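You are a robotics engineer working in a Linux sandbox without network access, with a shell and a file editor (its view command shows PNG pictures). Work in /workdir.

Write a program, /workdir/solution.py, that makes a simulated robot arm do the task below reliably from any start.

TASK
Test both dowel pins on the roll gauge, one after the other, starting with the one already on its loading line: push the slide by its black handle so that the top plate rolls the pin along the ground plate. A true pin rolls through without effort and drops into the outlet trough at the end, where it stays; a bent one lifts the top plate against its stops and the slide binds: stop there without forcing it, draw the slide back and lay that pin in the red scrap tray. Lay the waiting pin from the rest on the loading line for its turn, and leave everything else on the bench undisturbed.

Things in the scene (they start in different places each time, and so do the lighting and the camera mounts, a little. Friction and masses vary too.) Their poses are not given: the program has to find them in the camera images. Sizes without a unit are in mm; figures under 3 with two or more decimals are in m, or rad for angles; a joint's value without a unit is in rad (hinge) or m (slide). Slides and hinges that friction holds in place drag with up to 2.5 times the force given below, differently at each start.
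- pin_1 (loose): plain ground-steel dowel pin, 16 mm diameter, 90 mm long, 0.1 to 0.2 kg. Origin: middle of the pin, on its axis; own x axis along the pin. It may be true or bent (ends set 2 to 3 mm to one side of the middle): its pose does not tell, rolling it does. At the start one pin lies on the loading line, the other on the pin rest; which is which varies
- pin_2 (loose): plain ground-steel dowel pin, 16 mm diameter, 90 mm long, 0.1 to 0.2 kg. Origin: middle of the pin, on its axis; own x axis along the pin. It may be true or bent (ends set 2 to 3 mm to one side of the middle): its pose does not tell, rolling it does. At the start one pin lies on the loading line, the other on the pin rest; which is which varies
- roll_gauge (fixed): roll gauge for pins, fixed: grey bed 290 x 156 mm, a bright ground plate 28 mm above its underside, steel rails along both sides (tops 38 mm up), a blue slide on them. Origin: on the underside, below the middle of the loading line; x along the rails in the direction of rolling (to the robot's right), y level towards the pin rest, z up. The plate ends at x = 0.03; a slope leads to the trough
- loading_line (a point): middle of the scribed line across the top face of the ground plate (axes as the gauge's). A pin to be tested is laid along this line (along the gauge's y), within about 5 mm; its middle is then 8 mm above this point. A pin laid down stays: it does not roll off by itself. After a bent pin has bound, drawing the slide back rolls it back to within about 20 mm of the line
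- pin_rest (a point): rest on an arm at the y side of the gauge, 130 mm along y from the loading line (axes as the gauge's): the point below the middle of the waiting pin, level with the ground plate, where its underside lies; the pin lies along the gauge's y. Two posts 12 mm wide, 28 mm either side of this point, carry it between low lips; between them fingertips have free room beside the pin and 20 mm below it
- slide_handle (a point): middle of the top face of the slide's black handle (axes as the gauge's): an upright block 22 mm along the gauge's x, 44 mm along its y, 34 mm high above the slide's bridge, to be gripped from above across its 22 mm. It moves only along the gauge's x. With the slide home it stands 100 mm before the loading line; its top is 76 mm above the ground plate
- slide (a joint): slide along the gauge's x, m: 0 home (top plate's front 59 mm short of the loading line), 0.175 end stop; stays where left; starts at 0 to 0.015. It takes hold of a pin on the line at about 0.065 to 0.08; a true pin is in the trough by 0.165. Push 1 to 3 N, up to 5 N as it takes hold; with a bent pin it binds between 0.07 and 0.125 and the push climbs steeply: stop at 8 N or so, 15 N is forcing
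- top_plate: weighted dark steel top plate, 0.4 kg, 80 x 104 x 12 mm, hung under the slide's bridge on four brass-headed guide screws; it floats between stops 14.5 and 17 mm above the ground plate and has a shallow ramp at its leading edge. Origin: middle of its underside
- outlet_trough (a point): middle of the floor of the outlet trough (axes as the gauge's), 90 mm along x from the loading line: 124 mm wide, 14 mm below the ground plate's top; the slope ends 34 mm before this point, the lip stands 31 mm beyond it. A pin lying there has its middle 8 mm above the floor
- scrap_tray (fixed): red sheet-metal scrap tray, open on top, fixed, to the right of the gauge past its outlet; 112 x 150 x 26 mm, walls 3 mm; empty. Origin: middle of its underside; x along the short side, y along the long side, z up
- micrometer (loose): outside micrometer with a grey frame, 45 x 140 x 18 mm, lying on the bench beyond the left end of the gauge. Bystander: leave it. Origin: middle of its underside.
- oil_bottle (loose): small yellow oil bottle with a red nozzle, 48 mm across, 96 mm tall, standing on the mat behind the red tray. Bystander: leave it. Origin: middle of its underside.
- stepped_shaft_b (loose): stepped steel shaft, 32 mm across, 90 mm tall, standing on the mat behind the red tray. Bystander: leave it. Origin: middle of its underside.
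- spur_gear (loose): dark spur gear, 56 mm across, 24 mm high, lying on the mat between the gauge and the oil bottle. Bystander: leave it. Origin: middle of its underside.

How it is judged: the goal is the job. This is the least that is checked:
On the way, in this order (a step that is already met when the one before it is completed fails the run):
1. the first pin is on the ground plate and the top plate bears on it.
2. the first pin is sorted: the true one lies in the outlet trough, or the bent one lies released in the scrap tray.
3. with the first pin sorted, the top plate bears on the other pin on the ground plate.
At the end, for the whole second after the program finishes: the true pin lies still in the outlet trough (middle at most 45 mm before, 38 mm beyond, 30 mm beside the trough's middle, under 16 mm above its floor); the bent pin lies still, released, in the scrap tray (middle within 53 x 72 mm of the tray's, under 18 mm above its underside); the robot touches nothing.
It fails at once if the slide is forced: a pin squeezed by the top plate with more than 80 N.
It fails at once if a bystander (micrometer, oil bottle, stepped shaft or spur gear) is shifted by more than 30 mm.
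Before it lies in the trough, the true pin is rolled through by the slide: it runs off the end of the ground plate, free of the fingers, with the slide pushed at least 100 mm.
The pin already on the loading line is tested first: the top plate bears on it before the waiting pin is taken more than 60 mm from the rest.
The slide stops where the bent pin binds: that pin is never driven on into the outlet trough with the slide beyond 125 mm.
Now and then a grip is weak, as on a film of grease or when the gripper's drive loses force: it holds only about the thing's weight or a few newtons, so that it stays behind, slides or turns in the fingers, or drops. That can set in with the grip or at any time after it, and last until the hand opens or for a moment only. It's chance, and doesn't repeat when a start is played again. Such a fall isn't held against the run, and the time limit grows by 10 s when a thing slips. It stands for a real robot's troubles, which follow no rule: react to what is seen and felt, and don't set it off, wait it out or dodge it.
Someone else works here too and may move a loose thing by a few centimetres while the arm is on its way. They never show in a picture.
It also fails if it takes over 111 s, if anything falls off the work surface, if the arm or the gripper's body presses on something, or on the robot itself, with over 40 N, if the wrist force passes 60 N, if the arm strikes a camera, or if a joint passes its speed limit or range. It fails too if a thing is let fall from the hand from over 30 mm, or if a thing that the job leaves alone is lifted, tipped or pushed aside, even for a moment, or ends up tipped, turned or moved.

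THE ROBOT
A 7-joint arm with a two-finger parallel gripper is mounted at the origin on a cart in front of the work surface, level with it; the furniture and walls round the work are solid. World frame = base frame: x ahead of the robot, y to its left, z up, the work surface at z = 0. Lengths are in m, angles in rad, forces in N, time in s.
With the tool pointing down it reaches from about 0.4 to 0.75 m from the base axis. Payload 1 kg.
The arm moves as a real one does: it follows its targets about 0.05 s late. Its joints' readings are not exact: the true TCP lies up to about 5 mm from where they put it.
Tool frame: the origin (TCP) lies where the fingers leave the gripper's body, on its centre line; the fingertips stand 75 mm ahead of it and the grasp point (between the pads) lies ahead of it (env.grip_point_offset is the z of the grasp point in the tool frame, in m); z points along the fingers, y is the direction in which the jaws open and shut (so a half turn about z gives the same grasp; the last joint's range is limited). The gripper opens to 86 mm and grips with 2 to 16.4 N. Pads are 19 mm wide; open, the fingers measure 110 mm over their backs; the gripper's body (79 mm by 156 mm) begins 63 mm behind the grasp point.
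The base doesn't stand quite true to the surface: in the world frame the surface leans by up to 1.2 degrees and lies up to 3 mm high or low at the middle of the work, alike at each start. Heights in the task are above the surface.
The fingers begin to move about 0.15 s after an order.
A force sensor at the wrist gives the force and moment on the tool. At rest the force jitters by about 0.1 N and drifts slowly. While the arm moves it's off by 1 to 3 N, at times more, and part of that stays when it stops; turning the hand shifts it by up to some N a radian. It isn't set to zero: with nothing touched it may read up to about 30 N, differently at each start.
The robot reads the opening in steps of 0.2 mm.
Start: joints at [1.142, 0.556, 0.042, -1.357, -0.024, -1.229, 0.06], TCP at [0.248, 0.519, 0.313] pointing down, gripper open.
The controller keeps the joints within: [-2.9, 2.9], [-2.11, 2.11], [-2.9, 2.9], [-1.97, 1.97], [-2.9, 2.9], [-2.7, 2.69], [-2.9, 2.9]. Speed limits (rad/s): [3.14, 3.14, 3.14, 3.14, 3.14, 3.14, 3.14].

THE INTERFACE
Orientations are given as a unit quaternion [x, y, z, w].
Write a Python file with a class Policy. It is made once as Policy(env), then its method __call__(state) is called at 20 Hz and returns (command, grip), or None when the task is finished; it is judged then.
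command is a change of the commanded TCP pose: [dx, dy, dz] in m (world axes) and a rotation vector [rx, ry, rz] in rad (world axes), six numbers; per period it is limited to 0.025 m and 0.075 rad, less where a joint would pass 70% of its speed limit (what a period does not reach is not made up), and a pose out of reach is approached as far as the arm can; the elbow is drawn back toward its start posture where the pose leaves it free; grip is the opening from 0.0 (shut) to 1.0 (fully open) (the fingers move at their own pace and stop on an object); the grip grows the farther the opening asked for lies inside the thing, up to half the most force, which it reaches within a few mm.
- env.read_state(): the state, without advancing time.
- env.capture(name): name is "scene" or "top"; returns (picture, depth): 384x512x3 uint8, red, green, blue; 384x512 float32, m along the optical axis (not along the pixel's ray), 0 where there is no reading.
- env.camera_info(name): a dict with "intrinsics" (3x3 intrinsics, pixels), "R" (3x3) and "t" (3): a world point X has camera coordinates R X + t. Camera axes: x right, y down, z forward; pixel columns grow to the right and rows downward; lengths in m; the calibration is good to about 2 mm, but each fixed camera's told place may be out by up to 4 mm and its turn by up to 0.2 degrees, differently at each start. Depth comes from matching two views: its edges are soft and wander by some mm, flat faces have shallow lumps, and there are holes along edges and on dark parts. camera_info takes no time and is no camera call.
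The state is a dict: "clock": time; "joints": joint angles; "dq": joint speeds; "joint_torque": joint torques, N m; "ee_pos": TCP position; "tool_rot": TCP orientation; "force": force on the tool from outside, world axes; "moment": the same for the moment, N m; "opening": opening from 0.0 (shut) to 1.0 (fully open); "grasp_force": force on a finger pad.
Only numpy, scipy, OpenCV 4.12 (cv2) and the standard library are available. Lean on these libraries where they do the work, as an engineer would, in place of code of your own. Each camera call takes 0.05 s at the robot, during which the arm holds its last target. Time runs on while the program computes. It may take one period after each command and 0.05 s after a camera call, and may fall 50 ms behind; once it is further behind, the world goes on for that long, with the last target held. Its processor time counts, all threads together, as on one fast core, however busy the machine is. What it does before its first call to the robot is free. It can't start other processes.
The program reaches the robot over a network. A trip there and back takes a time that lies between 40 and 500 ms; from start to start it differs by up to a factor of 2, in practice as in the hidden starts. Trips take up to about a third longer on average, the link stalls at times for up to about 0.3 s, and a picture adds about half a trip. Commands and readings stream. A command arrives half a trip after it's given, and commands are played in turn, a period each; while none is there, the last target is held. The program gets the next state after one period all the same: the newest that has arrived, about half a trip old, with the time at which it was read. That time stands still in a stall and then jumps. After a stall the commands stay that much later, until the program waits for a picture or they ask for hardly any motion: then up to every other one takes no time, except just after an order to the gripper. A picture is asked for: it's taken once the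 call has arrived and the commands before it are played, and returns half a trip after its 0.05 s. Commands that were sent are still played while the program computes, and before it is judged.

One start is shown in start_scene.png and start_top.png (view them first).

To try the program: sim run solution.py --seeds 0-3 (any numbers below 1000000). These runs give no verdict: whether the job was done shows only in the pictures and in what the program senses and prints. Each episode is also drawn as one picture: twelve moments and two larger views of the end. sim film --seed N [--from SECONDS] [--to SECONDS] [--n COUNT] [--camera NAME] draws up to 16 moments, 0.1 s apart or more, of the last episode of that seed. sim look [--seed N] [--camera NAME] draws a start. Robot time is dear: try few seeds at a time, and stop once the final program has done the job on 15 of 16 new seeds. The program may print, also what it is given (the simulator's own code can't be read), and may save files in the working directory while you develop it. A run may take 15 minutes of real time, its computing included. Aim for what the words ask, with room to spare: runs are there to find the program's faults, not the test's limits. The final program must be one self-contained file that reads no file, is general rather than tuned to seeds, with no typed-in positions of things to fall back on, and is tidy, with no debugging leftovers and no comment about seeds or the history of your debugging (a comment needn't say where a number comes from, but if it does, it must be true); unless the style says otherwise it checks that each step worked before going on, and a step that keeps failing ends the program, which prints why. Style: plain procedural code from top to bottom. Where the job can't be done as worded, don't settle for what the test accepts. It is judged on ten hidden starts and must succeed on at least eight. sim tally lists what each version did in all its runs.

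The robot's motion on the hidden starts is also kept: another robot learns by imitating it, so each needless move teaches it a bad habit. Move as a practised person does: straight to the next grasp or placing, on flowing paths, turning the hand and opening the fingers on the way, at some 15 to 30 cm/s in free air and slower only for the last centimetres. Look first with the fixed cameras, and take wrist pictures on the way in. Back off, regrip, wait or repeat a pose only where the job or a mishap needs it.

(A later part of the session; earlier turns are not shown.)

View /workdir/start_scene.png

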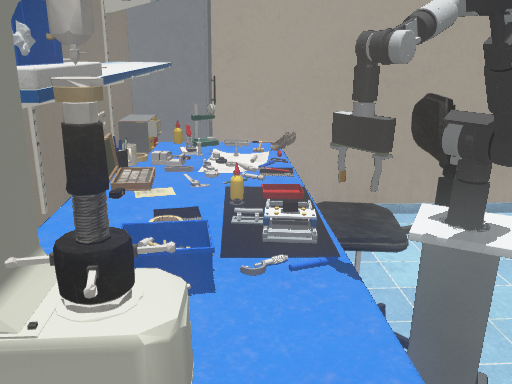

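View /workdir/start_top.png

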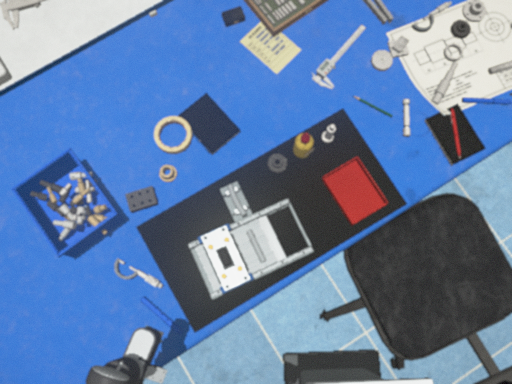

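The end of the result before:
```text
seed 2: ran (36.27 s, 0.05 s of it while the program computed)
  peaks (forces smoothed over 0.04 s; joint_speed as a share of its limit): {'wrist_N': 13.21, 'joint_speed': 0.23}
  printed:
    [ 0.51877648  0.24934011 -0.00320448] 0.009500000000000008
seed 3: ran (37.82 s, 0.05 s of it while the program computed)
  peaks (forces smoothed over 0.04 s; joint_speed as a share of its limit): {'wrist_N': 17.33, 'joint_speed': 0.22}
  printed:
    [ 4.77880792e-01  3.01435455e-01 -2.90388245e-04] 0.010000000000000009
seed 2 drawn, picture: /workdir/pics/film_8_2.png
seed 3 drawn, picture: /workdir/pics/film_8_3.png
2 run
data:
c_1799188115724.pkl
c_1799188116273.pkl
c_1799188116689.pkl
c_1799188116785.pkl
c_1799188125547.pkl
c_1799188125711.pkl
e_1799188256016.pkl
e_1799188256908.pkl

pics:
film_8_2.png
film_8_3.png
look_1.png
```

```bash
cd /workdir; cat > l.py <<'E'
import pickle,glob,numpy as np,cv2,sys
from scipy.spatial.transform import Rotation as Rot
np.set_printoptions(precision=1,suppress=True,linewidth=200,floatmode='fixed')
for n,f in enumerate(sorted(glob.glob('data/e_*.pkl'))):
    d=pickle.load(open(f,'rb'));R=d['R'];o=d['o'];f0=d['log'][0][4]['force']
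    if n!=int(sys.argv[1]): continue
    for k,(tag,p,q,g,st) in enumerate(d['log']):
        c=((p-o)@R-[0,0,.075])*1000
        if k%6==0 or (tag in('hold',) or tag=='push' and -38<c[0]<15 and n==0) or tag in('home','close') and k%2==0 or tag=='touch' and c[2]<31 and k%2==0:
            print(tag,'%.2f'%st['clock'],c,(st['ee_pos']-p)@R*1000,(st['force']-f0)@R,'%.1f %.1f'%(st['opening']*86,st['grasp_force']))
    ims=[p[2] for p in d['pics']][1:]
    cv2.imwrite('e%d.png'%n,np.vstack([np.hstack(ims[i:i+3]) for i in range(0,12,3)])[...,::-1])
E
python3 l.py 0
```

```bash
cd /workdir; python3 l.py 1
```

View /workdir/e0.png

View /workdir/pics/film_8_2.png

```text
go 0.00 [-358.2 -146.3  229.1] [-0.6 -0.3  0.2] [0.0 0.0 0.0] 86.0 0.0
go 0.92 [-332.3 -132.2  219.1] [-26.6 -14.1  10.9] [ 0.6 -0.2  0.4] 86.0 0.0
go 1.23 [-279.1 -103.1  198.4] [-55.0 -28.4  27.1] [-0.3 -0.9  1.3] 52.6 0.0
go 1.51 [-213.5  -67.2  172.8] [-68.7 -36.6  38.4] [ 0.2 -0.0  0.4] 51.6 0.0
go 1.81 [-150.3  -32.7  148.3] [-66.3 -35.4  37.2] [ 0.2  0.4 -0.2] 51.6 0.0
go 2.12 [-104.6   -7.7  130.5] [-43.3 -26.4  26.5] [ 0.2 -0.5  0.3] 51.6 0.0
down 2.41 [-90.5  -0.0 124.5] [-13.3  -9.2  14.5] [-0.0 -0.4  0.7] 51.6 0.0
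down 2.71 [-90.5  -0.0 108.3] [ 4.1  0.9 23.9] [ 0.6 -0.7  0.7] 51.6 0.0
down 3.02 [-90.5   0.0  87.8] [ 0.5  2.3 29.4] [ 0.7 -0.5  0.5] 51.6 0.0
down 3.32 [-90.5   0.0  84.0] [ 0.9  1.1 10.9] [ 0.7 -0.4  0.8] 51.6 0.0
down 3.58 [-90.5   0.0  84.0] [0.9 1.3 6.4] [ 0.4 -0.0  1.1] 51.6 0.0
close 3.83 [-90.5   0.0  84.0] [1.0 0.7 5.0] [ 0.4 -0.4  1.0] 51.6 0.0
close 3.92 [-90.5   0.0  84.0] [1.1 0.6 4.6] [ 0.3 -0.3  1.1] 51.6 0.0
close 4.02 [-90.5   0.0  84.0] [1.1 0.5 4.3] [ 0.3 -0.5  0.4] 51.6 0.0
close 4.11 [-90.5   0.0  84.0] [1.0 0.7 5.3] [ 0.3 -0.2  1.1] 51.6 0.0
close 4.20 [-90.5   0.0  84.0] [1.0 0.9 6.1] [ 0.4 -0.6  1.0] 50.8 0.0
close 4.33 [-90.5   0.0  84.0] [0.9 1.0 6.6] [ 0.5 -0.3  0.8] 33.2 0.0
close 4.42 [-90.5   0.0  84.0] [1.5 1.0 6.7] [-0.1 -0.4  0.8] 22.3 8.1
close 4.53 [-90.5   0.0  84.0] [1.4 1.0 6.7] [0.9 0.2 0.3] 22.3 8.1
close 4.62 [-90.5   0.0  84.0] [1.4 0.9 6.7] [1.1 0.3 0.1] 22.3 8.1
close 4.72 [-90.5   0.0  84.0] [1.4 0.9 6.7] [ 1.2  0.3 -0.2] 22.3 8.1
close 4.73 [-90.5   0.0  84.0] [1.4 1.0 6.7] [ 1.1  0.4 -0.1] 22.3 8.1
close 4.89 [-90.5   0.0  84.0] [1.1 0.9 6.7] [ 1.3  0.3 -0.8] 22.3 8.1
push 5.84 [-87.5   0.0  84.0] [-2.2  0.9  6.7] [ 1.1  0.8 -2.6] 22.3 8.2
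push 6.18 [-81.5   0.0  84.0] [-6.6  0.9  6.7] [-1.2  0.6 -3.7] 22.3 8.1
push 6.48 [-75.5   0.0  84.0] [-4.9  0.9  6.7] [-0.7  0.3 -4.5] 22.3 8.1
push 6.78 [-69.5   0.0  84.0] [-4.7  0.8  6.7] [-0.3  0.5 -5.4] 22.3 8.1
push 7.06 [-63.5   0.0  84.0] [-6.0  0.8  6.7] [-0.9  0.3 -5.4] 22.3 8.2
push 7.38 [-57.5   0.0  84.0] [-5.3  0.7  6.7] [-1.1 -0.2 -6.0] 22.3 8.2
push 7.67 [-51.5   0.0  84.0] [-5.5  0.7  6.7] [-0.7 -0.4 -6.5] 22.3 8.2
push 7.96 [-45.5   0.0  84.0] [-5.8  0.6  6.7] [-0.5 -0.9 -6.6] 22.3 8.2
push 8.28 [-39.5   0.0  84.0] [-5.3  0.6  6.7] [-0.7 -1.4 -7.0] 22.3 8.2
push 8.38 [-37.5   0.0  84.0] [-5.3  0.6  6.7] [-0.6 -1.6 -6.9] 22.3 8.2
push 8.39 [-36.5   0.0  84.0] [-6.1  0.6  6.7] [-0.6 -1.2 -7.3] 22.3 8.2
push 8.43 [-35.5   0.0  84.0] [-6.3  0.6  6.7] [-0.4 -1.4 -7.2] 22.3 8.2
push 8.52 [-34.5   0.0  84.0] [-5.6  0.5  6.7] [-0.3 -1.6 -7.2] 22.3 8.2
push 8.57 [-33.5   0.0  84.0] [-5.5  0.5  6.7] [-0.4 -1.8 -7.7] 22.3 8.2
push 8.62 [-32.5   0.0  84.0] [-5.5  0.5  6.7] [-0.3 -2.0 -7.3] 22.3 8.2
push 8.68 [-31.5   0.0  84.0] [-5.5  0.5  6.7] [-0.7 -1.8 -7.2] 22.3 8.2
push 8.73 [-30.5   0.0  84.0] [-5.3  0.5  6.7] [-0.3 -1.9 -7.9] 22.3 8.2
push 8.77 [-29.5   0.0  84.0] [-5.6  0.5  6.7] [-0.5 -2.3 -7.7] 22.3 8.2
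push 8.82 [-28.5   0.0  84.0] [-5.6  0.5  6.7] [-0.1 -2.1 -7.5] 22.3 8.2
push 8.86 [-27.5   0.0  84.0] [-5.8  0.5  6.7] [-0.5 -2.4 -7.3] 22.3 8.2
push 8.93 [-26.5   0.0  84.0] [-5.3  0.5  6.7] [-0.6 -2.1 -7.6] 22.3 8.2
push 8.98 [-25.5   0.0  84.0] [-5.3  0.5  6.7] [-0.6 -2.5 -7.4] 22.3 8.2
push 9.03 [-24.5   0.0  84.0] [-5.3  0.5  6.7] [-0.8 -2.9 -7.7] 22.3 8.2
push 9.07 [-23.5   0.0  84.0] [-5.4  0.5  6.7] [-0.8 -3.0 -7.3] 22.3 8.2
push 9.12 [-22.5   0.0  84.0] [-5.5  0.5  6.7] [-0.3 -2.8 -7.5] 22.3 8.2
push 9.18 [-21.5   0.0  84.0] [-5.6  0.5  6.7] [-1.3 -3.2 -7.4] 22.3 8.2
push 9.23 [-20.5   0.0  84.0] [-6.2  0.5  6.7] [-1.7 -3.5 -7.1] 22.3 8.2
push 9.27 [-19.5   0.0  84.0] [-7.1  0.5  6.7] [-2.1 -3.5 -7.0] 22.3 8.2
push 9.28 [-18.5   0.0  84.0] [-7.9  0.5  6.7] [-2.0 -3.6 -7.2] 22.3 8.2
push 9.33 [-17.5   0.0  84.0] [-8.1  0.5  6.7] [-2.2 -3.7 -7.0] 22.3 8.2
push 9.43 [-16.5   0.0  84.0] [-6.2  0.4  6.7] [-2.4 -3.4 -6.7] 22.3 8.2
push 9.48 [-15.5   0.0  84.0] [-5.8  0.4  6.7] [-2.1 -4.2 -7.0] 22.3 8.2
push 9.50 [-14.5   0.0  84.0] [-6.3  0.4  6.7] [-1.7 -4.1 -7.1] 22.3 8.2
push 9.55 [-13.5   0.0  84.0] [-6.2  0.4  6.7] [-1.9 -4.2 -7.0] 22.3 8.2
push 9.61 [-12.5   0.0  84.0] [-5.9  0.4  6.7] [-2.0 -4.4 -6.9] 22.3 8.2
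push 9.62 [-11.5   0.0  84.0] [-6.7  0.4  6.7] [-2.0 -4.5 -7.1] 22.3 8.2
push 9.73 [-10.5   0.0  84.0] [-5.1  0.4  6.7] [-2.0 -4.7 -7.0] 22.3 8.2
push 9.78 [-9.5  0.0 84.0] [-5.6  0.4  6.7] [-2.9 -4.9 -6.6] 22.3 8.2
push 9.82 [-8.5  0.0 84.0] [-6.5  0.4  6.7] [-3.5 -5.1 -6.7] 22.3 8.2
push 9.86 [-7.5  0.0 84.0] [-7.4  0.4  6.7] [-3.6 -5.0 -6.5] 22.3 8.2
push 9.91 [-6.5  0.0 84.0] [-8.1  0.4  6.7] [-3.9 -5.3 -6.3] 22.3 8.2
push 9.98 [-5.5  0.0 84.0] [-8.5  0.4  6.7] [-5.0 -5.6 -5.9] 22.3 8.2
push 10.04 [-4.5  0.0 84.0] [-9.0  0.4  6.7] [-5.9 -5.6 -5.7] 22.3 8.2
push 10.08 [-3.5  0.0 84.0] [-9.8  0.4  6.7] [-6.1 -5.5 -5.6] 22.3 8.2
push 10.13 [-2.5  0.0 84.0] [-10.4   0.4   6.7] [-6.5 -5.6 -5.6] 22.5 8.2
push 10.18 [-1.5  0.0 84.0] [-11.1   0.4   6.7] [-7.0 -6.0 -5.6] 22.5 8.2
push 10.22 [-0.5  0.0 84.0] [-11.8   0.4   6.7] [-7.5 -5.7 -5.5] 22.5 8.2
hold 10.28 [-0.5  0.0 84.0] [-11.4   0.4   6.7] [-8.2 -5.7 -5.5] 22.5 8.2
hold 10.33 [-0.5  0.0 84.0] [-11.0   0.5   6.7] [-8.8 -5.8 -5.2] 22.5 8.2
hold 10.38 [-0.5  0.0 84.0] [-10.6   0.5   6.7] [-9.7 -5.9 -4.8] 22.5 8.2
hold 10.43 [-0.5  0.0 84.0] [-10.1   0.5   6.7] [-9.8 -6.0 -4.6] 22.5 8.1
hold 10.48 [-0.5  0.0 84.0] [-9.7  0.5  6.7] [-10.3  -6.2  -4.9] 22.5 8.1
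hold 10.53 [-0.5  0.0 84.0] [-9.3  0.5  6.7] [-10.8  -6.2  -4.8] 22.5 8.1
back 10.68 [-1.9  0.0 84.0] [-7.1  0.5  6.7] [-10.2  -6.2  -4.8] 22.5 8.1
back 10.97 [-11.8   0.0  84.0] [2.8 0.5 6.7] [-10.1  -5.9  -4.6] 22.5 8.1
back 11.28 [-28.2   0.0  84.0] [18.5  0.4  6.7] [-2.6 -4.5 -7.0] 22.5 8.1
back 11.53 [-47.5   0.0  84.0] [26.9  0.3  6.8] [ 1.5 -2.2 -9.8] 22.3 8.1
back 11.87 [-66.3   0.0  84.0] [21.6  1.1  8.6] [ 1.7 -2.5 -9.5] 22.3 8.2
back 12.13 [-80.9  -0.0  84.0] [19.0  1.3  8.6] [ 1.3 -4.0 -4.7] 22.3 8.2
back 12.49 [-87.8  -0.0  84.0] [8.8 1.5 8.5] [ 1.8 -5.8  1.9] 22.3 8.2
back 12.78 [-88.0  -0.0  84.0] [2.4 1.5 8.5] [ 0.9 -5.6  2.5] 22.3 8.2
home 13.06 [-88.5   0.0  84.0] [2.7 1.5 8.5] [ 0.9 -5.9  2.5] 22.3 8.1
home 13.18 [-89.5   0.0  84.0] [3.7 1.5 8.5] [ 0.7 -6.1  2.4] 22.3 8.2
home 13.25 [-90.5   0.0  84.0] [4.6 1.5 8.5] [ 0.6 -6.2  2.7] 22.3 8.2
home 13.38 [-91.5   0.0  84.0] [5.6 1.5 8.5] [ 1.1 -6.1  2.4] 22.3 8.2
home 13.49 [-92.5   0.0  84.0] [6.4 1.5 8.5] [ 1.6 -5.6  1.6] 22.3 8.2
home 13.56 [-93.5   0.0  84.0] [6.7 1.5 8.5] [ 1.7 -5.9  2.5] 22.3 8.2
home 13.68 [-94.5   0.0  84.0] [5.3 1.6 8.5] [ 0.9 -5.8  3.7] 22.3 8.2
home 13.78 [-95.5   0.0  84.0] [5.6 1.6 8.5] [ 1.4 -5.7  3.4] 22.3 8.2
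home 13.86 [-96.5   0.0  84.0] [6.1 1.6 8.5] [ 1.7 -5.8  3.3] 22.3 8.2
home 13.98 [-97.5   0.0  84.0] [5.8 1.6 8.5] [ 1.2 -5.8  3.2] 22.3 8.2
home 14.08 [-98.5   0.0  84.0] [6.1 1.6 8.5] [ 1.2 -5.9  3.3] 22.3 8.2
home 14.18 [-99.5   0.0  84.0] [5.9 1.6 8.5] [ 1.4 -5.8  3.6] 22.3 8.2
home 14.28 [-100.5    0.0   84.0] [5.5 1.6 8.5] [ 1.1 -5.8  3.4] 22.3 8.2
home 14.38 [-101.5    0.0   84.0] [5.6 1.6 8.5] [ 1.3 -5.8  3.6] 22.3 8.2
home 14.48 [-102.5    0.0   84.0] [5.7 1.6 8.5] [ 1.2 -6.0  3.7] 22.3 8.2
home 14.57 [-103.5    0.0   84.0] [5.8 1.6 8.5] [ 1.1 -5.8  3.7] 22.3 8.2
home 14.65 [-104.5    0.0   84.0] [6.2 1.7 8.5] [ 1.9 -5.6  3.7] 22.3 8.2
home 14.77 [-105.5    0.0   84.0] [7.1 1.7 8.5] [ 2.6 -5.5  3.5] 22.3 8.2
home 14.88 [-106.5    0.0   84.0] [8.0 1.7 8.5] [ 3.3 -5.5  3.3] 22.3 8.2
home 14.97 [-107.5    0.0   84.0] [8.9 1.7 8.5] [ 4.3 -5.6  3.2] 22.3 8.2
home 15.07 [-108.5    0.0   84.0] [9.8 1.8 8.5] [ 4.7 -5.5  3.4] 22.3 8.3
home 15.18 [-109.5    0.0   84.0] [10.7  1.8  8.5] [ 5.5 -5.4  3.0] 22.3 8.3
home 15.28 [-110.5    0.0   84.0] [11.6  1.8  8.5] [ 6.3 -5.5  3.0] 22.3 8.3
home 15.33 [-111.5    0.0   84.0] [12.5  1.8  8.5] [ 6.6 -5.5  3.0] 22.3 8.3
home 15.46 [-112.5    0.0   84.0] [13.4  1.8  8.4] [ 7.6 -5.2  2.8] 22.3 8.3
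home 15.54 [-113.0    0.0   84.0] [13.9  1.9  8.4] [ 8.3 -5.4  2.6] 22.3 8.3
home 15.67 [-113.0    0.0   84.0] [13.7  1.9  8.4] [ 9.2 -4.9  2.8] 22.3 8.3
home 15.77 [-113.0    0.0   84.0] [13.6  1.9  8.4] [ 9.8 -5.0  2.8] 22.3 8.3
home 15.84 [-113.0    0.0   84.0] [13.6  1.9  8.4] [10.6 -5.2  2.7] 22.3 8.3
home 15.94 [-113.0    0.0   84.0] [13.6  1.9  8.4] [10.2 -5.2  2.8] 22.3 8.3
open 16.07 [-113.0    0.0   84.0] [13.6  1.9  8.4] [10.2 -5.2  2.8] 22.3 8.3
open 16.35 [-113.0    0.0   84.0] [13.6  1.9  8.4] [10.4 -5.0  2.7] 22.3 8.3
open 16.68 [-113.0    0.0   84.0] [4.5 3.4 8.4] [ 3.2 -2.2  0.7] 42.7 1.5
up 17.43 [-108.1    0.0   99.4] [-0.6  3.4 -7.0] [ 6.1 -1.5  1.0] 43.1 2.8
up 17.72 [-100.3    0.0  124.2] [ -8.5   0.1 -24.2] [ 4.3 -0.6 -2.8] 43.1 1.9
over 18.72 [-84.4   0.0 125.0] [-15.7   1.5   7.5] [ 0.2 -0.3  0.5] 43.1 0.0
over 18.97 [-42.5  -0.0 125.0] [-48.7   1.5   7.2] [-0.5 -0.4  0.2] 43.1 0.0
over 19.33 [ -6.1   0.0 125.0] [-62.0   0.9   6.8] [-2.7 -0.7  0.3] 43.1 0.0
down2 20.43 [ -0.0   0.0 120.4] [ 1.3  1.0 11.5] [ 0.3 -0.5  0.6] 43.1 0.0
down2 20.73 [ 0.0  0.0 93.1] [ 0.9  1.7 37.7] [ 0.0 -0.3  0.6] 48.1 0.0
down2 21.04 [ 0.0  0.0 61.7] [ 1.3  1.2 37.7] [-0.5 -0.2  1.2] 60.2 0.0
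down2 21.35 [ 0.0  0.0 50.0] [ 0.8  0.9 16.3] [ 0.2 -0.5  0.6] 60.2 0.0
down2 21.65 [ 0.0  0.0 50.0] [0.6 1.2 6.9] [ 0.3 -0.8  0.7] 60.2 0.0
touch 21.93 [ 0.0  0.0 48.8] [1.1 1.2 8.5] [ 0.8 -0.5  0.8] 60.2 0.0
touch 22.20 [ 0.0  0.0 46.4] [ 1.0  1.3 10.2] [ 0.2 -0.5  0.9] 60.2 0.0
touch 22.52 [ 0.0  0.0 44.0] [0.4 1.0 9.3] [ 0.6 -0.6  0.6] 60.2 0.0
touch 22.84 [ 0.0  0.0 41.6] [0.9 1.1 9.5] [ 0.4 -0.5  0.7] 60.2 0.0
touch 23.14 [ 0.0  0.0 39.2] [1.0 1.0 9.4] [ 0.4 -0.7  1.1] 60.2 0.0
touch 23.43 [ 0.0  0.0 36.8] [1.0 1.1 9.5] [ 0.4 -0.5  0.8] 60.2 0.0
touch 23.75 [ 0.0  0.0 34.4] [1.1 1.0 9.4] [ 0.5 -0.3  1.1] 60.2 0.0
touch 24.04 [ 0.0  0.0 32.0] [0.9 1.0 9.6] [ 0.2 -0.7  0.8] 60.2 0.0
touch 24.24 [ 0.0  0.0 30.4] [1.0 1.0 9.6] [ 0.2 -0.2  1.0] 60.2 0.0
touch 24.35 [ 0.0  0.0 29.6] [0.9 1.0 9.5] [ 0.6 -0.7  1.1] 60.2 0.0
touch 24.43 [ 0.0  0.0 28.8] [1.0 1.0 9.6] [ 0.5 -0.5  0.8] 60.2 0.0
touch 24.53 [ 0.0  0.0 28.0] [0.9 1.0 9.6] [ 0.4 -0.5  0.9] 60.2 0.0
touch 24.64 [ 0.0  0.0 27.2] [1.0 1.1 9.5] [ 0.7 -0.4  1.0] 60.2 0.0
touch 24.75 [ 0.0  0.0 26.4] [0.7 1.0 9.5] [ 0.4 -0.7  0.7] 60.2 0.0
touch 24.82 [ 0.0  0.0 25.6] [0.4 1.0 9.7] [ 0.3 -0.6  0.9] 60.2 0.0
touch 24.94 [ 0.0  0.0 24.8] [0.7 1.0 9.6] [ 0.4 -0.2  0.6] 60.2 0.0
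touch 25.04 [ 0.0  0.0 24.8] [1.0 1.0 9.2] [ 0.2 -1.0  3.0] 60.2 1.1
touch 25.06 [ 0.0  0.0 24.8] [1.0 1.0 9.2] [ 0.5 -1.1  3.7] 60.2 1.5
touch 25.25 [ 0.0  0.0 24.8] [1.0 1.1 9.1] [ 0.1 -3.2 10.1] 60.2 4.8
touch 25.32 [ 0.0  0.0 24.8] [1.0 1.1 9.1] [ 0.1 -3.3 10.3] 60.2 4.9
touch 25.44 [ 0.0  0.0 24.8] [1.0 1.1 9.1] [-0.0 -3.2 10.6] 60.2 5.0
up2 26.18 [ 0.0  0.0 25.6] [1.0 1.1 8.2] [ 0.5 -3.3 10.5] 60.2 4.9
up2 26.37 [ 0.0  0.0 28.0] [1.0 1.1 5.8] [ 0.4 -3.3 10.2] 60.2 4.9
close2 26.77 [ 0.0  0.0 29.6] [1.0 1.1 4.2] [-0.1 -2.8 10.0] 60.2 4.7
close2 27.07 [ 0.0  0.0 29.6] [1.0 1.1 4.3] [ 0.0 -1.2  8.2] 60.2 3.8
close2 27.38 [ 0.0  0.0 29.6] [-1.2  1.2  4.2] [-2.7 -1.0  7.9] 31.4 3.7
close2 27.68 [ 0.0  0.0 29.6] [-0.9  1.2  4.2] [-1.7 -0.5  7.9] 15.9 11.7
lift 27.96 [ 0.0  0.0 31.6] [-0.9  1.2  2.2] [-1.4 -0.3  7.5] 15.9 11.7
lift 28.23 [ 0.0  0.0 37.6] [-0.9  1.2 -3.8] [-1.2  0.8  5.3] 15.9 10.6
lift 28.57 [ 0.0  0.0 43.6] [ 0.2 -2.2 -2.2] [ 0.6 -0.7 -1.2] 15.9 8.2
lift 28.85 [ 0.0  0.0 44.6] [0.1 0.2 5.0] [ 0.4 -0.2 -0.7] 15.9 8.2
lift 29.18 [ 0.0  0.0 44.6] [0.1 0.9 7.1] [ 0.5 -0.5 -0.9] 15.9 8.2
lower 29.48 [ 0.0  0.0 42.1] [0.9 0.8 9.4] [ 0.2 -0.4 -1.0] 15.9 8.2
lower 29.77 [ 0.0  0.0 39.1] [ 1.0  1.7 12.6] [ 0.1 -0.7 -1.1] 15.9 8.2
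lower 30.07 [ 0.0  0.0 36.1] [ 1.0  2.2 11.7] [ 0.7 -0.5 -1.3] 15.9 8.2
lower 30.37 [ 0.0  0.0 33.1] [ 1.0  2.6 11.1] [ 0.2 -0.5 -1.0] 15.9 8.2
lower 30.63 [ 0.0  0.0 30.1] [ 1.2  1.5 10.6] [ 0.2 -0.9 -1.1] 15.9 8.2
lower 30.96 [ 0.0  0.0 29.6] [1.3 1.1 8.9] [ 0.4 -0.7 -0.8] 15.9 8.2
lower 31.27 [ 0.0  0.0 29.6] [1.3 0.8 6.6] [ 0.5 -0.3 -1.5] 15.9 8.2
up3 31.56 [ 0.0  0.0 44.5] [ 1.4  1.2 -7.8] [ 0.2 -0.4  0.5] 41.7 0.0
up3 31.85 [ 0.0  0.0 84.4] [  1.4   1.0 -47.9] [ 0.1 -0.3  0.3] 43.1 0.0
up3 32.14 [  0.0   0.0 119.2] [  1.3  -1.7 -63.1] [ 0.3 -0.3  0.5] 43.1 0.0
rest 32.48 [ -0.0   7.9 121.7] [  0.5  -7.4 -15.6] [ 0.2 -0.6  0.9] 43.1 0.0
rest 32.74 [  0.0  55.3 101.6] [  1.8 -54.4  29.5] [ 0.3 -0.7  1.1] 43.1 0.0
rest 33.08 [ -0.0 109.7  78.6] [  0.7 -87.5  48.6] [ 0.6 -1.5  0.3] 43.1 0.0
rest 33.37 [  0.0 130.0  70.0] [  0.9 -54.8  33.5] [ 0.4 -0.2  0.1] 43.1 0.0
rest 34.47 [  0.0 130.0  70.0] [1.3 1.0 7.1] [ 0.3 -0.1  0.3] 43.1 0.0
```

```text
go 0.00 [-296.2 -123.1  227.8] [-0.5 -0.3  0.2] [0.0 0.0 0.0] 86.0 0.0
go 1.02 [-276.3 -111.2  217.8] [-20.6 -11.8  11.0] [0.2 0.2 0.3] 86.0 0.0
go 1.34 [-235.3  -86.7  197.4] [-50.9 -27.9  30.0] [0.2 0.2 1.4] 56.7 0.0
go 1.64 [-184.8  -56.6  172.2] [-61.9 -35.9  42.5] [-0.2 -0.3  1.1] 51.6 0.0
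go 1.92 [-136.1  -27.5  148.0] [-65.1 -38.4  40.8] [ 0.9  0.2 -0.4] 51.6 0.0
go 2.24 [-100.9   -6.5  130.4] [-45.7 -26.9  30.2] [0.4 0.5 0.8] 51.6 0.0
down 2.53 [-90.0   0.0 124.5] [-16.5 -12.4  14.7] [ 0.8 -0.2  0.7] 51.6 0.0
down 2.83 [-90.0   0.0 108.3] [ 1.9  0.1 23.6] [1.1 0.1 0.3] 51.6 0.0
down 3.09 [-90.0  -0.0  87.8] [ 0.1  4.0 41.1] [-0.0 -0.1  0.8] 51.6 0.0
down 3.43 [-90.0  -0.0  84.0] [ 0.8  1.3 17.1] [ 0.4 -0.4  0.6] 51.6 0.0
down 3.74 [-90.0  -0.0  84.0] [1.0 1.0 6.5] [ 0.4 -0.0  0.5] 51.6 0.0
close 3.92 [-90.0  -0.0  84.0] [1.1 0.8 5.7] [ 0.4 -0.0  0.3] 51.6 0.0
close 4.02 [-90.0  -0.0  84.0] [1.1 0.8 5.3] [0.5 0.3 0.3] 51.6 0.0
close 4.10 [-90.0  -0.0  84.0] [1.1 0.6 4.9] [ 0.3 -0.1  0.5] 51.6 0.0
close 4.25 [-90.0  -0.0  84.0] [1.1 0.5 4.4] [0.2 0.1 0.2] 51.6 0.0
close 4.35 [-90.0  -0.0  84.0] [1.1 0.7 5.4] [ 0.5 -0.4  0.3] 51.6 0.0
close 4.44 [-90.0  -0.0  84.0] [1.0 0.9 6.2] [ 0.5 -0.3  0.5] 48.7 0.0
close 4.53 [-90.0  -0.0  84.0] [1.0 0.9 6.5] [ 0.6 -0.3  0.8] 36.1 0.0
close 4.62 [-90.0  -0.0  84.0] [0.4 0.9 6.6] [-0.2 -0.0  1.0] 22.3 8.2
close 4.75 [-90.0  -0.0  84.0] [0.4 0.9 6.6] [-0.2  0.3 -0.4] 22.3 8.2
close 4.83 [-90.0  -0.0  84.0] [0.4 0.9 6.6] [-0.6  0.3 -0.9] 22.3 8.2
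close 4.94 [-90.0  -0.0  84.0] [0.4 0.9 6.6] [-0.7  0.5 -1.3] 22.3 8.2
close 5.04 [-90.0  -0.0  84.0] [0.4 0.8 6.6] [-0.9  0.4 -1.5] 22.3 8.2
push 6.12 [-87.0   0.0  84.0] [-2.0  0.8  6.7] [-0.8  1.0 -4.4] 22.3 8.2
push 6.42 [-81.0   0.0  84.0] [-7.9  0.8  6.7] [-1.6  1.4 -5.9] 22.3 8.2
push 6.72 [-75.0   0.0  84.0] [-6.6  0.8  6.6] [-1.0  1.7 -6.7] 22.3 8.2
push 7.02 [-69.0   0.0  84.0] [-7.5  0.8  6.6] [-0.5  1.4 -7.7] 22.3 8.2
push 7.32 [-63.0   0.0  84.0] [-7.5  0.7  6.6] [-0.8  1.3 -9.2] 22.3 8.2
push 7.64 [-57.0   0.0  84.0] [-7.0  0.7  6.6] [ -0.6   1.3 -10.4] 22.3 8.2
push 7.94 [-51.0   0.0  84.0] [-7.0  0.7  6.6] [ -0.8   1.3 -11.2] 22.3 8.2
push 8.22 [-45.0   0.0  84.0] [-7.5  0.6  6.5] [ -0.7   1.2 -12.7] 22.3 8.2
push 8.53 [-39.0   0.0  84.0] [-7.1  0.6  6.5] [ -0.6   1.3 -13.8] 22.3 8.2
push 8.82 [-33.0   0.0  84.0] [-7.3  0.5  6.8] [ -1.1   0.4 -13.5] 22.3 8.1
push 9.07 [-27.0   0.0  84.0] [-8.3  0.5  6.7] [ -1.1   0.5 -13.6] 22.3 8.1
push 9.38 [-21.0   0.0  84.0] [-8.1  0.5  6.8] [ -0.8  -0.7 -13.6] 22.3 8.1
push 9.74 [-15.0   0.0  84.0] [-8.3  0.4  6.8] [ -2.2  -1.4 -13.1] 22.3 8.2
push 10.04 [-9.0  0.0 84.0] [-7.4  0.4  6.8] [ -2.5  -1.9 -12.8] 22.3 8.2
push 10.34 [-3.0  0.0 84.0] [-8.5  0.4  6.7] [ -3.9  -3.3 -12.8] 22.3 8.2
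push 10.61 [ 3.0  0.0 84.0] [-12.5   0.4   6.8] [ -7.4  -3.7 -12.1] 22.3 8.2
hold 10.84 [ 6.0  0.0 84.0] [-13.7   0.4   6.8] [-10.0  -3.9 -11.6] 22.5 8.2
hold 10.89 [ 6.0  0.0 84.0] [-13.2   0.4   6.8] [-10.4  -4.1 -11.4] 22.5 8.2
hold 10.95 [ 6.0  0.0 84.0] [-12.7   0.4   6.8] [-11.3  -4.1 -11.3] 22.5 8.2
hold 11.00 [ 6.0  0.0 84.0] [-12.2   0.4   6.8] [-11.3  -3.9 -11.1] 22.5 8.2
hold 11.03 [ 6.0  0.0 84.0] [-11.9   0.4   6.8] [-11.7  -4.2 -11.0] 22.5 8.2
hold 11.07 [ 6.0  0.0 84.0] [-11.4   0.4   6.8] [-12.1  -4.2 -11.3] 22.5 8.2
back 11.21 [ 4.5  0.0 84.0] [-8.1  0.4  6.8] [-12.6  -4.0 -10.9] 22.5 8.2
back 11.53 [-6.1  0.0 84.0] [3.9 0.4 6.8] [-10.7  -4.1 -11.4] 22.5 8.2
back 11.84 [-23.7   0.0  84.0] [21.2  0.3  6.9] [ -5.5  -2.6 -13.1] 22.3 8.1
back 12.13 [-44.5   0.0  84.0] [33.0  0.7  9.0] [  2.8  -0.8 -12.5] 22.3 8.2
back 12.43 [-64.7   0.0  84.0] [29.9  1.1  9.5] [ 2.2 -4.5 -4.0] 22.3 8.2
back 12.74 [-80.4   0.0  84.0] [23.9  1.2  9.6] [ 1.9 -5.4 -0.1] 22.3 8.2
back 13.05 [-87.8  -0.0  84.0] [14.7  1.3  9.6] [ 2.0 -5.1 -0.3] 22.3 8.2
back 13.32 [-88.0  -0.0  84.0] [4.1 1.4 9.7] [ 1.4 -5.4  0.1] 22.3 8.2
home 13.61 [-88.5   0.0  84.0] [2.5 1.4 9.7] [ 1.5 -5.2 -0.1] 22.3 8.2
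home 13.71 [-89.5   0.0  84.0] [3.5 1.4 9.7] [ 1.7 -5.3  0.1] 22.3 8.2
home 13.81 [-90.5   0.0  84.0] [4.5 1.4 9.7] [ 1.7 -5.5  0.3] 22.3 8.2
home 13.93 [-91.5   0.0  84.0] [5.4 1.4 9.7] [ 1.7 -5.4  0.3] 22.3 8.2
home 14.04 [-92.5   0.0  84.0] [6.3 1.4 9.7] [ 1.8 -5.1  0.1] 22.3 8.2
home 14.11 [-93.5   0.0  84.0] [6.9 1.4 9.7] [ 1.6 -5.1 -0.7] 22.3 8.2
home 14.20 [-94.5   0.0  84.0] [6.7 1.4 9.7] [ 1.4 -5.0 -0.7] 22.3 8.2
home 14.30 [-95.5   0.0  84.0] [6.6 1.4 9.7] [ 1.7 -5.2 -0.0] 22.3 8.2
home 14.44 [-96.5   0.0  84.0] [6.3 1.4 9.7] [ 1.8 -5.2 -0.1] 22.3 8.2
home 14.53 [-97.5   0.0  84.0] [6.3 1.4 9.7] [ 1.5 -5.4 -0.0] 22.3 8.2
home 14.62 [-98.5   0.0  84.0] [6.5 1.4 9.7] [ 1.7 -5.5 -0.0] 22.3 8.2
home 14.74 [-99.5   0.0  84.0] [6.3 1.4 9.7] [ 1.3 -5.6  0.1] 22.3 8.2
home 14.81 [-100.5    0.0   84.0] [6.6 1.4 9.7] [ 1.8 -5.6  0.2] 22.3 8.2
home 14.91 [-101.5    0.0   84.0] [6.8 1.4 9.7] [ 1.7 -5.5  0.1] 22.3 8.2
home 14.93 [-102.5    0.0   84.0] [7.7 1.4 9.7] [ 1.8 -5.6  0.1] 22.3 8.2
home 14.93 [-103.5    0.0   84.0] [8.7 1.4 9.7] [ 1.8 -5.6  0.1] 22.3 8.2
home 15.23 [-104.5    0.0   84.0] [6.6 1.4 9.8] [ 1.7 -5.7  0.1] 22.3 8.2
home 15.34 [-105.5    0.0   84.0] [7.5 1.5 9.8] [ 1.5 -5.4  0.3] 22.3 8.2
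home 15.40 [-106.5    0.0   84.0] [8.3 1.4 9.8] [ 2.1 -5.1 -0.7] 22.3 8.2
home 15.49 [-107.5    0.0   84.0] [8.4 1.4 9.8] [ 2.0 -5.3 -0.1] 22.3 8.2
home 15.60 [-108.5    0.0   84.0] [8.4 1.5 9.8] [ 1.6 -5.1 -0.3] 22.3 8.2
home 15.74 [-109.5    0.0   84.0] [9.3 1.5 9.8] [ 3.5 -4.8  0.1] 22.3 8.2
home 15.84 [-110.5    0.0   84.0] [10.2  1.5  9.8] [ 4.3 -5.0  0.2] 22.3 8.2
home 15.94 [-111.5    0.0   84.0] [11.1  1.6  9.7] [ 5.0 -4.9  0.2] 22.3 8.2
home 16.03 [-112.5    0.0   84.0] [12.0  1.6  9.7] [ 5.6 -5.2  0.2] 22.3 8.2
home 16.14 [-113.0    0.0   84.0] [12.4  1.7  9.7] [ 6.4 -5.3  0.3] 22.3 8.3
home 16.24 [-113.0    0.0   84.0] [12.3  1.7  9.7] [ 7.2 -4.8  0.1] 22.3 8.3
home 16.32 [-113.0    0.0   84.0] [12.2  1.7  9.7] [ 7.5 -5.1  0.5] 22.3 8.3
home 16.37 [-113.0    0.0   84.0] [12.2  1.7  9.7] [ 7.9 -5.1  0.3] 22.3 8.3
home 16.52 [-113.0    0.0   84.0] [12.0  1.8  9.6] [ 9.1 -5.1  0.2] 22.3 8.3
open 16.62 [-113.0    0.0   84.0] [11.9  1.8  9.6] [ 9.7 -5.2  0.3] 22.3 8.3
open 16.93 [-113.0    0.0   84.0] [11.9  1.8  9.6] [ 9.5 -5.2  0.2] 22.3 8.3
open 17.23 [-113.0    0.0   84.0] [ 3.3  4.3 10.7] [ 2.2 -1.0  0.3] 41.9 0.8
up 17.93 [-108.1    0.0   99.4] [-2.3  4.3 -6.3] [5.6 1.6 4.6] 43.1 2.6
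up 18.26 [-100.3    0.0  124.2] [-10.1   2.0 -30.5] [ 3.9  3.3 -1.9] 43.1 1.7
over 19.43 [-84.4  -0.0 125.0] [-15.6   0.7   7.1] [ 0.8 -0.0  0.6] 43.1 0.0
over 19.73 [-42.5   0.0 125.0] [-50.7   2.7   7.3] [-0.2  0.6  0.6] 43.1 0.0
over 20.02 [ -6.1  -0.0 125.0] [-50.7   1.7   7.2] [ 0.1 -0.3  0.7] 43.1 0.0
down2 21.19 [ -0.0  -0.0 120.4] [ 1.3  1.0 11.6] [0.3 0.4 0.2] 43.1 0.0
down2 21.48 [ 0.0  0.0 93.1] [ 1.5  1.4 38.8] [0.8 0.7 0.3] 43.1 0.0
down2 21.82 [ 0.0  0.0 61.7] [ 1.8  1.3 47.6] [0.7 0.2 1.0] 60.2 0.0
down2 22.10 [ 0.0 -0.0 50.0] [ 1.2  1.0 26.4] [ 0.5 -0.0  0.2] 60.2 0.0
down2 22.42 [ 0.0 -0.0 50.0] [0.9 0.7 6.4] [ 0.4 -0.1  0.3] 60.2 0.0
touch 22.72 [ 0.0  0.0 48.8] [1.0 1.1 8.0] [0.7 0.3 0.8] 60.2 0.0
touch 23.02 [ 0.0  0.0 46.4] [ 0.9  1.1 10.2] [0.9 0.6 0.2] 60.2 0.0
touch 23.31 [ 0.0  0.0 44.0] [ 1.0  1.1 10.2] [0.7 0.6 0.4] 60.2 0.0
touch 23.62 [ 0.0  0.0 41.6] [0.9 1.0 9.8] [0.6 0.4 0.3] 60.2 0.0
touch 23.90 [ 0.0  0.0 39.2] [ 0.9  1.0 10.0] [0.5 0.4 0.7] 60.2 0.0
touch 24.21 [ 0.0  0.0 36.8] [1.0 1.0 9.9] [0.4 0.3 0.5] 60.2 0.0
touch 24.49 [ 0.0  0.0 34.4] [ 0.9  1.0 10.0] [0.4 0.0 0.7] 60.2 0.0
touch 24.82 [ 0.0  0.0 32.0] [0.9 1.0 9.8] [0.4 0.1 0.4] 60.2 0.0
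touch 24.99 [ 0.0  0.0 30.4] [ 0.9  0.9 10.2] [0.2 0.1 0.2] 60.2 0.0
touch 25.08 [ 0.0  0.0 29.6] [ 0.9  1.0 10.3] [0.2 0.2 0.3] 60.2 0.0
touch 25.22 [ 0.0  0.0 28.8] [ 1.0  1.0 10.0] [0.4 0.5 0.3] 60.2 0.0
touch 25.30 [ 0.0  0.0 28.0] [ 0.9  1.0 10.1] [0.4 0.3 0.5] 60.2 0.0
touch 25.40 [ 0.0  0.0 27.2] [ 0.9  0.9 10.2] [0.4 0.1 0.4] 60.2 0.0
touch 25.49 [ 0.0  0.0 26.4] [ 0.9  1.1 10.4] [0.6 0.3 0.4] 60.2 0.0
touch 25.62 [ 0.0  0.0 25.6] [ 0.9  1.0 10.2] [0.6 0.3 0.2] 60.2 0.0
touch 25.70 [ 0.0  0.0 24.8] [ 0.9  1.0 10.3] [ 0.8 -0.0  0.4] 60.2 0.0
touch 25.74 [ 0.0  0.0 24.0] [ 0.9  1.0 10.8] [0.3 0.1 0.5] 60.2 0.0
touch 25.88 [ 0.0  0.0 23.2] [ 1.0  1.0 10.4] [0.7 0.2 0.8] 60.2 0.0
touch 26.02 [ 0.0  0.0 22.4] [ 0.9  1.0 10.1] [0.5 0.4 0.1] 60.2 0.0
touch 26.12 [ 0.0  0.0 21.6] [ 0.9  1.0 10.5] [ 0.3 -0.4  3.1] 60.2 1.5
touch 26.22 [ 0.0  0.0 21.6] [ 0.9  1.0 10.5] [ 0.3 -1.4  6.2] 60.2 3.0
touch 26.27 [ 0.0  0.0 21.6] [ 0.9  1.1 10.4] [ 0.1 -2.0  8.2] 60.2 4.0
touch 26.42 [ 0.0  0.0 21.6] [ 0.9  1.1 10.4] [ 0.2 -3.2 12.4] 60.2 6.2
touch 26.52 [ 0.0  0.0 21.6] [ 0.9  1.1 10.3] [ 0.1 -4.3 15.6] 60.2 7.7
touch 26.62 [ 0.0  0.0 21.6] [ 0.9  1.1 10.4] [ 0.2 -4.1 15.6] 60.2 7.6
up2 27.75 [ 0.0  0.0 24.0] [0.9 1.1 8.0] [ 0.3 -4.2 15.3] 60.2 7.5
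up2 28.07 [ 0.0  0.0 26.4] [0.9 1.1 5.6] [ 0.5 -4.1 15.3] 60.2 7.5
close2 28.36 [ 0.0  0.0 26.4] [0.9 1.1 5.6] [-0.0 -2.5 13.7] 60.2 6.7
close2 28.66 [ 0.0  0.0 26.4] [-3.8  1.0  5.4] [-6.1 -2.2 13.0] 48.9 6.4
close2 28.97 [ 0.0  0.0 26.4] [-2.2  1.7  5.4] [-2.5  0.3 10.5] 15.9 12.5
close2 29.27 [ 0.0  0.0 26.4] [-2.2  1.7  5.4] [-1.7  0.5 10.4] 15.9 12.6
lift 29.57 [ 0.0  0.0 32.4] [-2.2  1.7 -0.6] [-2.3  0.3 10.7] 15.9 12.5
lift 29.88 [ 0.0  0.0 38.4] [-0.4 -2.2 -6.3] [ 1.2  0.1 -0.8] 15.9 8.2
lift 30.16 [ 0.0  0.0 41.4] [-0.0 -1.9 -0.5] [ 1.0 -0.3 -0.7] 15.9 8.2
lift 30.47 [ 0.0  0.0 41.4] [0.7 0.8 7.2] [ 1.1  0.2 -0.8] 15.9 8.2
lower 30.77 [ 0.0  0.0 39.9] [1.0 0.7 8.4] [ 0.6  0.3 -0.8] 15.9 8.2
lower 31.08 [ 0.0  0.0 36.9] [ 1.2  0.9 11.6] [ 0.6  0.3 -0.8] 15.9 8.2
lower 31.38 [ 0.0  0.0 33.9] [ 0.9  2.3 14.3] [ 0.6  0.5 -0.7] 15.9 8.2
lower 31.69 [ 0.0  0.0 30.9] [ 1.0  2.3 11.8] [ 0.4  0.1 -0.7] 15.9 8.2
lower 31.99 [ 0.0  0.0 27.9] [ 1.1  1.9 11.3] [ 0.6  0.2 -0.9] 15.9 8.2
lower 32.27 [ 0.0  0.0 26.4] [1.3 1.2 9.5] [ 0.5  0.1 -0.9] 15.9 8.2
lower 32.53 [ 0.0  0.0 26.4] [1.3 1.2 7.1] [ 0.7 -0.2 -0.8] 15.9 8.2
up3 32.87 [ 0.0  0.0 32.4] [1.4 1.2 1.1] [ 0.8 -0.1  0.3] 41.5 0.0
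up3 33.18 [ 0.0  0.0 68.3] [  1.4   1.1 -35.0] [0.5 0.3 0.4] 43.1 0.0
up3 33.43 [  0.0   0.0 109.6] [  1.7  -2.2 -59.7] [ 0.8 -0.1 -0.3] 43.1 0.0
rest 33.75 [ -0.0   0.9 124.6] [  0.6  -1.0 -25.8] [1.0 0.6 0.5] 43.1 0.0
rest 34.09 [ -0.0  36.6 109.5] [  1.6 -35.8  22.6] [0.8 0.3 0.7] 43.1 0.0
rest 34.35 [-0.0 93.4 85.5] [  0.5 -76.4  44.9] [0.6 0.4 0.7] 43.1 0.0
rest 34.66 [ -0.0 129.1  70.4] [  1.2 -58.8  35.0] [0.9 0.4 0.4] 43.1 0.0
rest 35.98 [ -0.0 130.0  70.0] [1.4 1.0 6.9] [0.6 0.4 0.6] 43.1 0.0
rest 36.27 [ -0.0 130.0  70.0] [0.5 1.2 7.0] [0.3 0.3 0.6] 43.1 0.0
```

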